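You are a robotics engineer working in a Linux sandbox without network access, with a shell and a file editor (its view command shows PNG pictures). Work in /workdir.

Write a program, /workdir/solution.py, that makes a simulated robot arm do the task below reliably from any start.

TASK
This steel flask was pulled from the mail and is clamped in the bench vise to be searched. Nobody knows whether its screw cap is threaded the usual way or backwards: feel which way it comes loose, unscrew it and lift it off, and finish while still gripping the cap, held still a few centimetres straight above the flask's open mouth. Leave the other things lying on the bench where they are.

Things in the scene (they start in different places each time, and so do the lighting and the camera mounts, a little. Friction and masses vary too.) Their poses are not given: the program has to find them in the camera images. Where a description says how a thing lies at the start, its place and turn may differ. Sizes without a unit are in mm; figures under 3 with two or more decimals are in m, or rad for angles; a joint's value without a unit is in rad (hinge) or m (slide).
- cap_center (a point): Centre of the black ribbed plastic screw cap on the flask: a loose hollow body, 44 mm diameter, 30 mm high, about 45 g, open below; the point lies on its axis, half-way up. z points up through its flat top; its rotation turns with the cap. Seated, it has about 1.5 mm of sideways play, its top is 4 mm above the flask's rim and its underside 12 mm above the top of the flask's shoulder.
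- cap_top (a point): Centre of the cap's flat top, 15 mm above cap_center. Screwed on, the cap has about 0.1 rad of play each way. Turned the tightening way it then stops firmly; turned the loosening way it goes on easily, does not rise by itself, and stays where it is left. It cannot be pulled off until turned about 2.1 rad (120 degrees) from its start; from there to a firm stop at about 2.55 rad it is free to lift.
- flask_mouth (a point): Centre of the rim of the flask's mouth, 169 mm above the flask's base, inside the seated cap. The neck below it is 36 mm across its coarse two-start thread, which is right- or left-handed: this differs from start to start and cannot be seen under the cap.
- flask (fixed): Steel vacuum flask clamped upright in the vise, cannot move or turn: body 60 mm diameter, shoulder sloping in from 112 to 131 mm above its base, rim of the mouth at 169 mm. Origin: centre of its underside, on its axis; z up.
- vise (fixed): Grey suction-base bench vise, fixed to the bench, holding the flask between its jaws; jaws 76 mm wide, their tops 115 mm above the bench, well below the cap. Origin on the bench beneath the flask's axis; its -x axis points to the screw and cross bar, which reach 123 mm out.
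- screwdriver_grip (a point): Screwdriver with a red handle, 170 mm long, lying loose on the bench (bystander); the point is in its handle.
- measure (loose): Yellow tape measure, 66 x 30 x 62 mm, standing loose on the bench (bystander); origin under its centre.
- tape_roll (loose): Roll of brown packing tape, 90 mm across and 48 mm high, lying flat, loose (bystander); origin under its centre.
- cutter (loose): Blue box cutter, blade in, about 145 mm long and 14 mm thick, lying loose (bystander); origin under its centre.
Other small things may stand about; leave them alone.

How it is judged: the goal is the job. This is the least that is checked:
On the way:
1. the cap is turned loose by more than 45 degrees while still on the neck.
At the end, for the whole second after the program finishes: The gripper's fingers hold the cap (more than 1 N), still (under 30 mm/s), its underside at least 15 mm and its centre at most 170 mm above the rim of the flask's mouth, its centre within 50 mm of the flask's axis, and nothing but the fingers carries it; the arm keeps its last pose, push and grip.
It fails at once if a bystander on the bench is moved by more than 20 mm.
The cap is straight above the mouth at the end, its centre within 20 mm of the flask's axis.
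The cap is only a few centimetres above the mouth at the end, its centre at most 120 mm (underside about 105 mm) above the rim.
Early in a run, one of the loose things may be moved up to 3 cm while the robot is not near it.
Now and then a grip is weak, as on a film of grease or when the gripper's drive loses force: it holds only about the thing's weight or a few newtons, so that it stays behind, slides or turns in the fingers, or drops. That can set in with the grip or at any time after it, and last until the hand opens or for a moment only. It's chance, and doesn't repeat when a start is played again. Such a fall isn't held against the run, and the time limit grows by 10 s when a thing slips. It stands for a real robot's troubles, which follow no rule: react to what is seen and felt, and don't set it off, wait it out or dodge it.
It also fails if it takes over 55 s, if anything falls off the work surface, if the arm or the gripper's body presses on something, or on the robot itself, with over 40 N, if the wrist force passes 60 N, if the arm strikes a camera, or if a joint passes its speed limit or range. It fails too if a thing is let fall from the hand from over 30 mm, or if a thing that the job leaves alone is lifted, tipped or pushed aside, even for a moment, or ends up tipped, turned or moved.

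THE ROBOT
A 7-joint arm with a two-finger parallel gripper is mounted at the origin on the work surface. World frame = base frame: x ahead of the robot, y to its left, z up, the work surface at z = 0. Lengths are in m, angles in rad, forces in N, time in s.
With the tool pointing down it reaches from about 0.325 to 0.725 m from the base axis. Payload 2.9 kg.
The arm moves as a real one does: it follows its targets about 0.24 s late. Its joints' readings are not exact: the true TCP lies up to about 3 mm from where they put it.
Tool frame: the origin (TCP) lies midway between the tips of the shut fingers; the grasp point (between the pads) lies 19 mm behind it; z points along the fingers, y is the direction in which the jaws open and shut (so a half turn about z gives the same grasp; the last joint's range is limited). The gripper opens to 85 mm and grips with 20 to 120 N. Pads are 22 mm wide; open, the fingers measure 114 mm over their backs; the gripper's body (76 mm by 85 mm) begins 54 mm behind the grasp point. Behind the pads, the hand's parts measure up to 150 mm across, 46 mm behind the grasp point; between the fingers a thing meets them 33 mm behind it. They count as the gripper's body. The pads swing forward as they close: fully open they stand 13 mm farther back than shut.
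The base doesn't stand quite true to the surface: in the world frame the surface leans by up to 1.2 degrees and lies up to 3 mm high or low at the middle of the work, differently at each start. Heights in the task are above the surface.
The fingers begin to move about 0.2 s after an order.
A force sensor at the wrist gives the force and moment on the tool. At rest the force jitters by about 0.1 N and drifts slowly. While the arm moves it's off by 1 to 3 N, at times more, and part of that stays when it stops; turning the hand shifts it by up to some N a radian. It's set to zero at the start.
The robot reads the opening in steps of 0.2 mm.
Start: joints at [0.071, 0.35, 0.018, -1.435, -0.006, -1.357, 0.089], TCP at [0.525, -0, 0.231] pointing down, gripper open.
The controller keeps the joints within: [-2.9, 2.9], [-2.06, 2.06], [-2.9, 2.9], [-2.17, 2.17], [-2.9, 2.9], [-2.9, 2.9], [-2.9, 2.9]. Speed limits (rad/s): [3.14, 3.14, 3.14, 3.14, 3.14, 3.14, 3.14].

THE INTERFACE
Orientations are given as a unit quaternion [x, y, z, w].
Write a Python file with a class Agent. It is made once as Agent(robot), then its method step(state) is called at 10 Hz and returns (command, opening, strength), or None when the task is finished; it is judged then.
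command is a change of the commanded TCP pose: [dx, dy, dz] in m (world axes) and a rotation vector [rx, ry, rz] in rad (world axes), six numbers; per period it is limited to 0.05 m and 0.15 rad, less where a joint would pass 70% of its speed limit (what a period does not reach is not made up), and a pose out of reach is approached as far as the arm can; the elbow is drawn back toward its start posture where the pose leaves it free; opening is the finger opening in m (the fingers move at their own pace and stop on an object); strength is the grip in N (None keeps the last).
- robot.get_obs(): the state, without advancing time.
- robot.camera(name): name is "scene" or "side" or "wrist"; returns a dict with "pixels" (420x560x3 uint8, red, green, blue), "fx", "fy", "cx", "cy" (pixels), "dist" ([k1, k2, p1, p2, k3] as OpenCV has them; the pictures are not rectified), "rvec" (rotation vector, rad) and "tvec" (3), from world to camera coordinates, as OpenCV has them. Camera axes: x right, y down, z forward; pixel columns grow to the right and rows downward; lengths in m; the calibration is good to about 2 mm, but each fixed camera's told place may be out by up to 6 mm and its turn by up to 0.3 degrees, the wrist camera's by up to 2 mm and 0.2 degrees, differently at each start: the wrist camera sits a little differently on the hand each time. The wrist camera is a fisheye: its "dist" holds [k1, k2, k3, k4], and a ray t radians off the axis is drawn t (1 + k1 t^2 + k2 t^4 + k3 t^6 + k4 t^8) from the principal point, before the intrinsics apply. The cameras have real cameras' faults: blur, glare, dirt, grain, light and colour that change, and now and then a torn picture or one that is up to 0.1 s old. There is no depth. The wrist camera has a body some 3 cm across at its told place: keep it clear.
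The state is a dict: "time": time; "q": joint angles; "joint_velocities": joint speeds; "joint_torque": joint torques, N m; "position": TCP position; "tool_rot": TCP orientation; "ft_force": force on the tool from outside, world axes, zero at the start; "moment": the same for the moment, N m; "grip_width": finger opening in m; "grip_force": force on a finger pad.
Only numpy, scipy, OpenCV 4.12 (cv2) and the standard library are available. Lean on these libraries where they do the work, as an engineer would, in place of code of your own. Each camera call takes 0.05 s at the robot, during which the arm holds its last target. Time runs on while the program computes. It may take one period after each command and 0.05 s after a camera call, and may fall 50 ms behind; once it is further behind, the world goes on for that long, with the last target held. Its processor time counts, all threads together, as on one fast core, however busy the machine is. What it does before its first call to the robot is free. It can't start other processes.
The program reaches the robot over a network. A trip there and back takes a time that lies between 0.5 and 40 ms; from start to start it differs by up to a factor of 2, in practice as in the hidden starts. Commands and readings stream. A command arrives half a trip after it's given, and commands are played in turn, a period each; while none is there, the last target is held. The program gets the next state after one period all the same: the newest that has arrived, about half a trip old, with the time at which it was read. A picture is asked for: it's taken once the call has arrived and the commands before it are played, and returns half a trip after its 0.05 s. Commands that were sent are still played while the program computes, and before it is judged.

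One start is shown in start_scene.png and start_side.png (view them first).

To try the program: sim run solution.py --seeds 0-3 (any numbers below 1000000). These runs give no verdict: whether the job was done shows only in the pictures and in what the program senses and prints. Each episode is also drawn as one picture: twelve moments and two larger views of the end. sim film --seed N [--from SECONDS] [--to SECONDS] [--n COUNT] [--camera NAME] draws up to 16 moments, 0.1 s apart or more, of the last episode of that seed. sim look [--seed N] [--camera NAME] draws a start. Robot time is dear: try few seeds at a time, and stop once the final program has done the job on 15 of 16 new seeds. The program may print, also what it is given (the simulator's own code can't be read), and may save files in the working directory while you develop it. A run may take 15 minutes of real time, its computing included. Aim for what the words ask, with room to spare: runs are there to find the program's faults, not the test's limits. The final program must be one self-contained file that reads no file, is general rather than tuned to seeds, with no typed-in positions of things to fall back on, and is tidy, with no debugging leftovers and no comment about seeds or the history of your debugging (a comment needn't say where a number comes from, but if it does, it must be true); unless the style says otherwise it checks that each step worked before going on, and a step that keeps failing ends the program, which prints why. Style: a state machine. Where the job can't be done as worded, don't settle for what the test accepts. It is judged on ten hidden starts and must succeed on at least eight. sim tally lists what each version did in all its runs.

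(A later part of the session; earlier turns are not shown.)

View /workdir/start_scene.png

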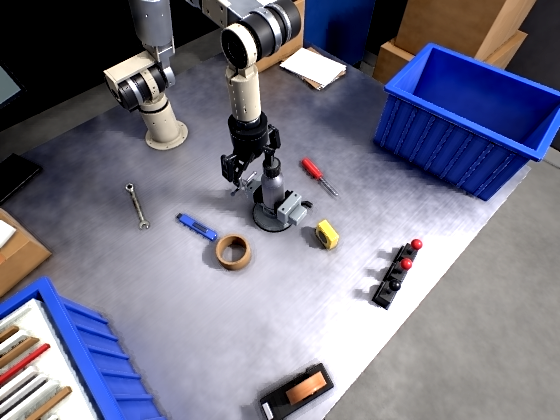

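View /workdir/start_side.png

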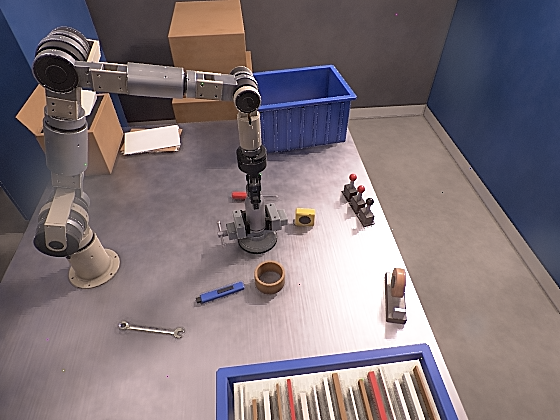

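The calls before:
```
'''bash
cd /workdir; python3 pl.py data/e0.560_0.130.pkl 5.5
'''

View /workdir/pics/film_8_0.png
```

```text
 5.52 down    c [ 560.15  130.65  206.74] 0.00 e [-0.06  0.05 12.66] 0.000 q7 0.33 F [-0.02  0.09  1.08] M [-0.01  0.00  0.01] w 85.0 g 0
 5.62 down    c [ 560.15  130.65  206.74] 0.00 e [-0.13  0.03  6.50] 0.000 q7 0.33 F [-0.21  0.39  0.30] M [-0.00  0.01  0.00] w 85.0 g 0
 5.72 down    c [ 560.15  130.65  206.74] 0.00 e [-0.05  0.01  3.27] 0.000 q7 0.33 F [-0.24 -0.02  0.17] M [-0.00  0.01 -0.00] w 85.0 g 0
 5.82 down    c [ 560.15  130.65  206.74] 0.00 e [ 0.01  0.00  1.73] -0.000 q7 0.33 F [-0.09 -0.09  0.46] M [-0.01  0.01 -0.00] w 85.0 g 0
 5.92 down    c [ 560.15  130.65  206.74] 0.00 e [ 0.03 -0.00  1.01] -0.000 q7 0.33 F [-0.13 -0.02  0.55] M [-0.01  0.01  0.00] w 85.0 g 0
 6.02 grip    c [ 560.15  130.65  206.74] 0.00 e [ 0.03  0.00  0.66] -0.000 q7 0.33 F [-0.08  0.06  0.65] M [-0.00  0.01 -0.00] w 85.0 g 0
 6.20 grip    c [ 560.15  130.65  206.74] 0.00 e [ 0.02 -0.00  0.40] -0.000 q7 0.33 F [-0.10  0.06  0.76] M [-0.01  0.01 -0.00] w 85.0 g 0
 6.30 grip    c [ 560.15  130.65  206.74] 0.00 e [ 0.00 -0.00  0.34] -0.000 q7 0.33 F [-0.06 -0.06  0.66] M [-0.01  0.01 -0.00] w 85.0 g 0
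 6.40 grip    c [ 560.15  130.65  206.74] 0.00 e [-0.02 -0.02  0.30] -0.000 q7 0.33 F [-0.11  0.01  0.76] M [-0.01  0.00 -0.00] w 76.1 g 0
 6.50 grip    c [ 560.15  130.65  206.74] 0.00 e [-0.06 -0.02  0.25] -0.000 q7 0.33 F [-0.09 -0.06  0.68] M [-0.01  0.00 -0.00] w 62.3 g 0
 6.60 grip    c [ 560.15  130.65  206.74] 0.00 e [-0.09 -0.11  0.22] 0.000 q7 0.33 F [-0.32 -1.06  1.04] M [-0.14  0.02 -0.00] w 47.2 g 0
 6.70 grip    c [ 560.15  130.65  206.74] 0.00 e [ 0.22 -0.81  0.45] -0.003 q7 0.33 F [ 0.04  0.15  2.82] M [ 0.04 -0.03  0.01] w 43.7 g 22
 6.80 grip    c [ 560.15  130.65  206.74] 0.00 e [ 0.18 -0.79  0.45] -0.002 q7 0.33 F [ 0.45 -0.32  3.31] M [-0.12 -0.07  0.01] w 43.7 g 22
 6.90 grip    c [ 560.15  130.65  206.74] 0.00 e [ 0.16 -0.78  0.45] -0.001 q7 0.33 F [ 0.56 -0.47  3.24] M [-0.12 -0.07  0.01] w 43.7 g 22
 7.00 grip    c [ 560.15  130.65  206.74] 0.00 e [ 0.10 -0.68  0.44] -0.000 q7 0.33 F [ 0.37 -0.57  3.53] M [-0.16 -0.05  0.00] w 43.7 g 22
 7.10 grip    c [ 560.15  130.65  206.74] 0.00 e [ 0.08 -0.66  0.44] -0.000 q7 0.33 F [ 0.61 -0.40  3.81] M [-0.11 -0.07  0.01] w 43.7 g 22
 7.20 grip    c [ 560.15  130.65  206.74] 0.00 e [ 0.09 -0.66  0.43] -0.000 q7 0.33 F [ 0.17 -0.40  5.02] M [-0.12 -0.01 -0.00] w 43.7 g 22
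 7.30 grip    c [ 560.15  130.65  206.74] 0.00 e [ 0.08 -0.67  0.41] -0.000 q7 0.33 F [ 0.32 -0.52  5.99] M [-0.14 -0.03  0.00] w 43.7 g 22
 7.40 grip    c [ 560.15  130.65  206.74] 0.00 e [ 0.08 -0.68  0.41] -0.000 q7 0.33 F [ 0.55 -0.49  6.22] M [-0.14 -0.05  0.00] w 43.7 g 22
 7.50 grip    c [ 560.15  130.65  206.74] 0.00 e [ 0.07 -0.68  0.41] -0.000 q7 0.33 F [ 0.59 -0.41  6.38] M [-0.14 -0.08  0.00] w 43.7 g 22
 7.60 grip    c [ 560.15  130.65  206.74] 0.00 e [ 0.08 -0.68  0.40] -0.000 q7 0.33 F [ 0.62 -0.37  6.43] M [-0.13 -0.08  0.00] w 43.7 g 22
 7.70 grip    c [ 560.15  130.65  206.74] 0.00 e [ 0.09 -0.66  0.50] -0.000 q7 0.33 F [ 0.64 -0.41  7.40] M [-0.12 -0.08  0.01] w 43.2 g 40
 7.80 grip    c [ 560.15  130.65  206.74] 0.00 e [ 0.09 -0.66  0.50] -0.000 q7 0.33 F [ 0.57 -0.30  7.78] M [-0.12 -0.07  0.00] w 43.2 g 40
 7.90 grip    c [ 560.15  130.65  206.74] 0.00 e [ 0.09 -0.67  0.50] -0.000 q7 0.33 F [ 0.62 -0.23  7.63] M [-0.11 -0.07  0.01] w 43.2 g 40
 8.00 grip    c [ 560.15  130.65  206.74] 0.00 e [ 0.09 -0.66  0.51] -0.000 q7 0.33 F [ 0.77 -0.62  7.83] M [-0.19 -0.09  0.01] w 43.2 g 40
 8.10 probe   c [ 560.15  130.65  206.74] 0.00 e [ 0.09 -0.65  0.50] -0.000 q7 0.33 F [ 0.67 -0.37  8.04] M [-0.13 -0.07  0.01] w 43.2 g 40
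 8.28 probe   c [ 560.15  130.65  206.74] 0.03 e [ 0.09 -0.65  0.51] 0.000 q7 0.33 F [ 0.58 -0.25  7.80] M [-0.13 -0.07 -0.00] w 43.2 g 40
 8.38 probe   c [ 560.15  130.65  206.74] 0.06 e [ 0.07 -0.65  0.51] 0.002 q7 0.32 F [ 0.39 -0.27  7.94] M [-0.11 -0.02 -0.01] w 43.2 g 40
 8.48 probe   c [ 560.15  130.65  206.74] 0.09 e [-0.04 -0.61  0.50] 0.017 q7 0.31 F [ 0.46 -0.36  7.49] M [-0.17 -0.03 -0.01] w 43.2 g 40
 8.58 probe   c [ 560.15  130.65  206.74] 0.12 e [-0.00 -0.63  0.48] 0.039 q7 0.29 F [-1.29 -0.63  9.79] M [-0.30  0.25 -0.05] w 43.2 g 41
 8.68 probe   c [ 560.15  130.65  206.74] 0.15 e [ 0.34 -0.85  0.46] 0.063 q7 0.26 F [-1.73 -0.83 12.01] M [-0.32  0.33 -0.05] w 43.2 g 41
 8.78 probe   c [ 560.15  130.65  206.74] 0.18 e [ 0.76 -1.14  0.44] 0.091 q7 0.24 F [-1.66 -0.86 12.99] M [-0.32  0.36 -0.05] w 43.2 g 41
 8.88 probe   c [ 560.15  130.65  206.74] 0.21 e [ 1.17 -1.39  0.42] 0.120 q7 0.21 F [-2.42 -1.16 13.78] M [-0.31  0.43 -0.08] w 43.2 g 41
 8.98 probe   c [ 560.15  130.65  206.74] 0.24 e [ 1.25 -1.45  0.38] 0.145 q7 0.18 F [-4.72 -0.59 17.48] M [-0.25  0.85 -0.36] w 43.2 g 41
 9.08 turn    c [ 560.15  130.65  206.74] 0.27 e [ 1.28 -1.44  0.35] 0.169 q7 0.16 F [-6.14 -0.00 20.72] M [-0.10  1.15 -0.80] w 43.2 g 41
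 9.18 turn    c [ 560.15  130.65  206.74] 0.19 e [ 1.25 -1.38  0.36] 0.191 q7 0.14 F [-4.71  0.93 19.47] M [ 0.03  0.86 -1.25] w 43.2 g 41
 9.28 turn    c [ 560.15  130.65  206.74] 0.11 e [ 1.23 -1.33  0.36] 0.199 q7 0.13 F [-4.84  0.91 19.44] M [ 0.02  0.88 -1.15] w 43.2 g 41
 9.38 turn    c [ 560.15  130.65  206.74] 0.03 e [ 1.21 -1.33  0.39] 0.180 q7 0.15 F [-2.35  0.04 16.46] M [-0.10  0.36 -0.35] w 43.2 g 41
 9.48 turn    c [ 560.15  130.65  206.74] -0.05 e [ 1.15 -1.40  0.42] 0.139 q7 0.19 F [ 0.74 -0.36 11.18] M [-0.18 -0.09  0.01] w 43.2 g 41
 9.58 turn    c [ 560.15  130.65  206.74] -0.13 e [ 1.00 -1.46  0.43] 0.077 q7 0.25 F [  1.80   0.88  12.91] M [-0.07 -0.28  0.03] w 43.2 g 41
 9.68 turn    c [ 560.15  130.65  206.74] -0.21 e [ 0.75 -1.57  0.44] 0.003 q7 0.32 F [ 1.34 -0.44 12.00] M [-0.12 -0.12  0.03] w 43.2 g 41
 9.78 turn    c [ 560.15  130.65  206.74] -0.29 e [ 0.78 -1.67  0.45] -0.075 q7 0.39 F [ 0.66 -0.73 12.56] M [-0.15 -0.08  0.02] w 43.2 g 41
 9.88 turn    c [ 560.15  130.65  206.74] -0.37 e [ 0.89 -1.75  0.46] -0.154 q7 0.46 F [ 0.74 -0.65 12.01] M [-0.17 -0.07  0.02] w 43.2 g 41
 9.98 turn    c [ 560.15  130.65  206.74] -0.45 e [ 1.02 -1.84  0.47] -0.233 q7 0.54 F [ 0.71 -0.23 11.53] M [-0.18 -0.05  0.02] w 43.2 g 41
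10.08 turn    c [ 560.15  130.65  206.74] -0.53 e [ 1.16 -1.98  0.48] -0.313 q7 0.62 F [ 1.25 -0.65 11.85] M [-0.18 -0.04  0.02] w 43.2 g 41
10.18 turn    c [ 560.15  130.65  206.74] -0.61 e [ 1.29 -2.16  0.48] -0.393 q7 0.69 F [ 0.23 -0.31 12.80] M [-0.20  0.01  0.02] w 43.2 g 41
10.28 turn    c [ 560.15  130.65  206.74] -0.69 e [ 1.23 -2.35  0.50] -0.473 q7 0.77 F [ 0.82 -1.32 12.25] M [-0.19  0.00  0.02] w 43.2 g 41
10.38 turn    c [ 560.15  130.65  206.74] -0.77 e [ 1.15 -2.55  0.51] -0.553 q7 0.84 F [ 0.39 -0.91 12.12] M [-0.19  0.01  0.02] w 43.2 g 41
10.48 turn    c [ 560.15  130.65  206.74] -0.85 e [ 1.12 -2.75  0.51] -0.634 q7 0.92 F [ 0.67 -1.00 12.14] M [-0.18  0.01  0.02] w 43.2 g 41
10.58 turn    c [ 560.15  130.65  206.74] -0.93 e [ 1.03 -2.91  0.52] -0.714 q7 1.00 F [ 0.10 -0.25 11.88] M [-0.16  0.03  0.02] w 43.2 g 41
10.68 turn    c [ 560.15  130.65  206.74] -1.01 e [ 0.94 -3.02  0.53] -0.794 q7 1.07 F [-1.16 -1.45 12.70] M [-0.20  0.14  0.02] w 43.2 g 41
10.78 turn    c [ 560.15  130.65  206.74] -1.09 e [ 0.88 -3.11  0.54] -0.874 q7 1.15 F [-0.62  0.22 12.12] M [-0.19  0.09  0.02] w 43.2 g 41
10.88 turn    c [ 560.15  130.65  206.74] -1.17 e [ 0.86 -3.21  0.54] -0.954 q7 1.22 F [-1.13 -0.82 12.26] M [-0.17  0.13  0.02] w 43.2 g 41
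10.98 turn    c [ 560.15  130.65  206.74] -1.25 e [ 0.81 -3.19  0.55] -1.034 q7 1.30 F [-0.98 -0.91 13.14] M [-0.18  0.17  0.02] w 43.2 g 41
11.08 turn    c [ 560.15  130.65  206.74] -1.33 e [ 0.77 -3.20  0.56] -1.114 q7 1.38 F [-2.14 -0.90 13.56] M [-0.18  0.19  0.02] w 43.2 g 41
11.18 turn    c [ 560.15  130.65  206.74] -1.41 e [ 0.73 -3.26  0.57] -1.194 q7 1.46 F [-1.68 -0.59 13.14] M [-0.19  0.22  0.01] w 43.2 g 41
11.28 turn    c [ 560.15  130.65  206.74] -1.49 e [ 0.72 -3.32  0.58] -1.274 q7 1.53 F [-1.60 -0.21 13.04] M [-0.18  0.23  0.01] w 43.2 g 41
11.38 turn    c [ 560.15  130.65  206.74] -1.57 e [ 0.71 -3.27  0.59] -1.354 q7 1.61 F [-1.71 -0.64 13.26] M [-0.17  0.25  0.02] w 43.2 g 41
11.48 turn    c [ 560.15  130.65  206.74] -1.65 e [ 0.67 -3.26  0.60] -1.434 q7 1.69 F [-1.91 -0.49 12.67] M [-0.17  0.27  0.02] w 43.2 g 41
11.58 turn    c [ 560.15  130.65  206.74] -1.73 e [ 0.63 -3.29  0.60] -1.514 q7 1.76 F [-2.54 -0.39 13.15] M [-0.17  0.29  0.01] w 43.2 g 41
11.68 turn    c [ 560.15  130.65  206.74] -1.81 e [ 0.61 -3.37  0.60] -1.594 q7 1.84 F [-2.73 -1.14 12.92] M [-0.17  0.31  0.01] w 43.2 g 41
11.78 turn    c [ 560.15  130.65  206.74] -1.89 e [ 0.62 -3.32  0.62] -1.674 q7 1.92 F [-1.76 -0.16 12.93] M [-0.15  0.31  0.01] w 43.2 g 41
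11.88 turn    c [ 560.15  130.65  206.74] -1.97 e [ 0.58 -3.27  0.62] -1.754 q7 2.00 F [-2.86  0.07 13.95] M [-0.14  0.33  0.01] w 43.2 g 41
11.98 turn    c [ 560.15  130.65  206.74] -2.05 e [ 0.54 -3.28  0.63] -1.834 q7 2.07 F [-2.18 -1.12 13.34] M [-0.15  0.35  0.00] w 43.2 g 41
12.08 turn    c [ 560.15  130.65  206.74] -2.13 e [ 0.52 -3.33  0.63] -1.914 q7 2.15 F [-2.14 -0.12 12.48] M [-0.15  0.37 -0.00] w 43.2 g 41
12.18 turn    c [ 560.15  130.65  206.74] -2.21 e [ 0.52 -3.33  0.64] -1.994 q7 2.23 F [-2.77  0.09 13.81] M [-0.13  0.37  0.01] w 43.2 g 41
12.28 turn    c [ 560.15  130.65  206.74] -2.29 e [ 0.50 -3.26  0.63] -2.074 q7 2.31 F [-2.71 -0.06 13.23] M [-0.12  0.38  0.01] w 43.2 g 41
12.38 turn    c [ 560.15  130.65  206.74] -2.37 e [ 0.47 -3.26  0.64] -2.154 q7 2.38 F [-2.60 -0.05 13.20] M [-0.11  0.39  0.01] w 43.2 g 41
12.48 turn    c [ 560.15  130.65  206.74] -2.40 e [ 0.45 -3.28  0.64] -2.234 q7 2.46 F [-3.40  0.35 13.83] M [-0.11  0.41 -0.00] w 43.2 g 41
12.58 turn    c [ 560.15  130.65  206.74] -2.43 e [ 0.46 -3.31  0.64] -2.302 q7 2.53 F [-2.64  0.52 13.64] M [-0.11  0.41  0.00] w 43.2 g 41
12.68 turn    c [ 560.15  130.65  206.74] -2.46 e [ 0.46 -3.27  0.64] -2.354 q7 2.58 F [-2.96  0.34 14.01] M [-0.09  0.39 -0.00] w 43.2 g 41
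12.78 turn    c [ 560.15  130.65  206.74] -2.49 e [ 0.45 -3.24  0.64] -2.396 q7 2.62 F [-3.07  0.16 13.86] M [-0.09  0.39 -0.00] w 43.2 g 41
12.88 turn    c [ 560.15  130.65  206.74] -2.52 e [ 0.43 -3.16  0.64] -2.431 q7 2.66 F [-2.60  0.30 13.90] M [-0.08  0.41  0.03] w 43.2 g 41
12.98 turn    c [ 560.15  130.65  206.74] -2.55 e [ 0.34 -2.81  0.64] -2.463 q7 2.69 F [-2.19  0.20 13.95] M [-0.00  0.34  0.05] w 43.2 g 41
13.08 turn    c [ 560.15  130.65  206.74] -2.58 e [ 0.26 -2.38  0.63] -2.494 q7 2.72 F [-3.53  0.97 13.96] M [-0.04  0.52  0.05] w 43.2 g 41
13.18 turn    c [ 560.15  130.65  206.74] -2.61 e [ 0.18 -1.93  0.63] -2.523 q7 2.75 F [-2.80  0.81 13.99] M [-0.06  0.40  0.05] w 43.2 g 41
13.28 turn    c [ 560.15  130.65  206.74] -2.64 e [ 0.15 -1.80  0.63] -2.550 q7 2.77 F [-2.43  0.61 13.60] M [-0.13  0.38  0.32] w 43.2 g 41
13.38 ease    c [ 560.15  130.65  206.74] -2.67 e [ 0.14 -1.82  0.64] -2.573 q7 2.79 F [-2.71  0.53 12.58] M [-0.09  0.36  0.73] w 43.2 g 41
13.48 ease    c [ 560.15  130.65  206.74] -2.58 e [ 0.14 -1.86  0.65] -2.592 q7 2.81 F [-2.90 -0.31 12.84] M [-0.18  0.31  1.15] w 43.2 g 41
13.58 ease    c [ 560.15  130.65  206.74] -2.50 e [ 0.16 -1.88  0.65] -2.600 q7 2.81 F [-2.68 -0.57 12.63] M [-0.28  0.27  1.06] w 43.2 g 41
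13.68 ease    c [ 560.15  130.65  206.74] -2.41 e [ 0.18 -1.86  0.65] -2.576 q7 2.79 F [-1.90  0.19 12.33] M [-0.10  0.26  0.18] w 43.2 g 41
13.78 ease    c [ 560.15  130.65  206.74] -2.33 e [ 0.40 -1.54  0.55] -2.521 q7 2.73 F [-2.66 -0.95 17.76] M [-0.28  0.36 -0.02] w 43.2 g 41
13.88 ease    c [ 560.15  130.65  206.74] -2.33 e [ 0.67 -1.05  0.46] -2.463 q7 2.68 F [-6.26 -1.07 21.18] M [-0.26  1.22 -0.08] w 43.2 g 42
13.98 ease    c [ 560.15  130.65  206.74] -2.33 e [ 0.56 -0.83  0.47] -2.404 q7 2.63 F [-8.92 -0.83 19.98] M [-0.38  1.60 -0.11] w 43.2 g 42
14.08 ease    c [ 560.15  130.65  206.74] -2.33 e [ 0.52 -0.84  0.48] -2.369 q7 2.60 F [-7.35 -0.96 19.30] M [-0.34  1.37 -0.10] w 43.2 g 42
14.18 lift    c [ 560.15  130.65  206.74] -2.33 e [ 0.48 -0.85  0.49] -2.351 q7 2.58 F [-5.94 -0.81 19.15] M [-0.29  1.14 -0.10] w 43.2 g 41
14.37 lift    c [ 560.15  130.65  209.74] -2.33 e [ 0.42 -0.85 -2.50] -2.339 q7 2.58 F [-4.92 -0.28 17.93] M [-0.23  0.84 -0.09] w 43.2 g 41
14.47 lift    c [ 560.15  130.65  209.74] -2.33 e [ 0.41 -0.85 -2.47] -2.336 q7 2.58 F [-5.88 -0.42 15.12] M [-0.30  0.97 -0.09] w 43.2 g 41
14.57 lift    c [ 560.15  130.65  209.74] -2.33 e [ 0.42 -0.84 -2.44] -2.335 q7 2.58 F [-7.19 -0.93 13.03] M [-0.37  1.16 -0.08] w 43.2 g 41
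14.67 lift    c [ 560.15  130.65  209.74] -2.33 e [ 0.42 -0.82 -2.43] -2.335 q7 2.58 F [-7.39 -1.13 12.18] M [-0.42  1.23 -0.06] w 43.2 g 41
14.77 lift    c [ 560.15  130.65  209.74] -2.33 e [ 0.43 -0.81 -2.43] -2.337 q7 2.58 F [-7.10 -0.99 11.90] M [-0.43  1.18 -0.04] w 43.2 g 41
14.87 lift    c [ 560.15  130.65  209.74] -2.33 e [ 0.48 -0.86 -2.44] -2.340 q7 2.59 F [-6.96  0.11 11.99] M [-0.18  1.16 -0.05] w 43.2 g 41
14.97 lift    c [ 560.15  130.65  209.74] -2.33 e [ 0.46 -0.87 -2.43] -2.339 q7 2.59 F [-6.11 -0.32 11.32] M [-0.28  1.00 -0.05] w 43.2 g 41
15.07 drop    c [ 560.15  130.65  209.74] -2.33 e [ 0.45 -0.86 -2.43] -2.339 q7 2.59 F [-5.41 -0.20 11.04] M [-0.26  0.88 -0.05] w 43.2 g 41
15.25 drop    c [ 560.15  130.65  209.74] -2.33 e [ 0.43 -0.86 -2.42] -2.339 q7 2.60 F [-4.33 -0.02 10.44] M [-0.23  0.68 -0.05] w 43.2 g 41
15.35 drop    c [ 560.15  130.65  209.74] -2.33 e [ 0.42 -0.86 -2.42] -2.339 q7 2.60 F [-3.86 -0.01 10.42] M [-0.22  0.60 -0.05] w 43.2 g 41
15.45 drop    c [ 560.15  130.65  209.74] -2.33 e [-0.27 -0.20 -4.41] -2.339 q7 2.60 F [-1.95  1.37 -0.34] M [ 0.03  0.04 -0.03] w 49.8 g 0
15.55 drop    c [ 560.15  130.65  209.74] -2.33 e [-0.49  0.08 -3.98] -2.335 q7 2.60 F [-1.61  0.87  0.48] M [-0.00  0.01 -0.03] w 50.0 g 0
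15.65 drop    c [ 560.15  130.65  209.74] -2.33 e [-0.41  0.94 -2.53] -2.332 q7 2.60 F [-1.67  0.81  0.44] M [-0.00  0.01 -0.02] w 50.0 g 0
15.75 drop    c [ 560.15  130.65  209.74] -2.33 e [-0.61  2.15 -1.30] -2.328 q7 2.60 F [-1.59  1.17  0.15] M [-0.02  0.01 -0.03] w 50.0 g 0
15.85 drop    c [ 560.15  130.65  209.74] -2.33 e [-0.76  3.07 -0.58] -2.326 q7 2.60 F [-1.67  1.30  0.63] M [ 0.03  0.01 -0.03] w 50.0 g 0
15.95 drop    c [ 560.15  130.65  209.74] -2.33 e [-0.42  1.56 -0.09] -2.328 q7 2.61 F [-1.51  0.66  0.67] M [-0.01  0.01 -0.02] w 50.0 g 0
16.05 drop    c [ 560.15  130.65  209.74] -2.33 e [-0.24  0.83  0.11] -2.329 q7 2.61 F [-1.72  0.77  0.53] M [-0.00  0.02 -0.02] w 50.0 g 0
16.15 drop    c [ 560.15  130.65  209.74] -2.33 e [-0.11  0.33  0.20] -2.330 q7 2.61 F [-1.58  0.80  0.66] M [-0.01  0.02 -0.03] w 50.0 g 0
```

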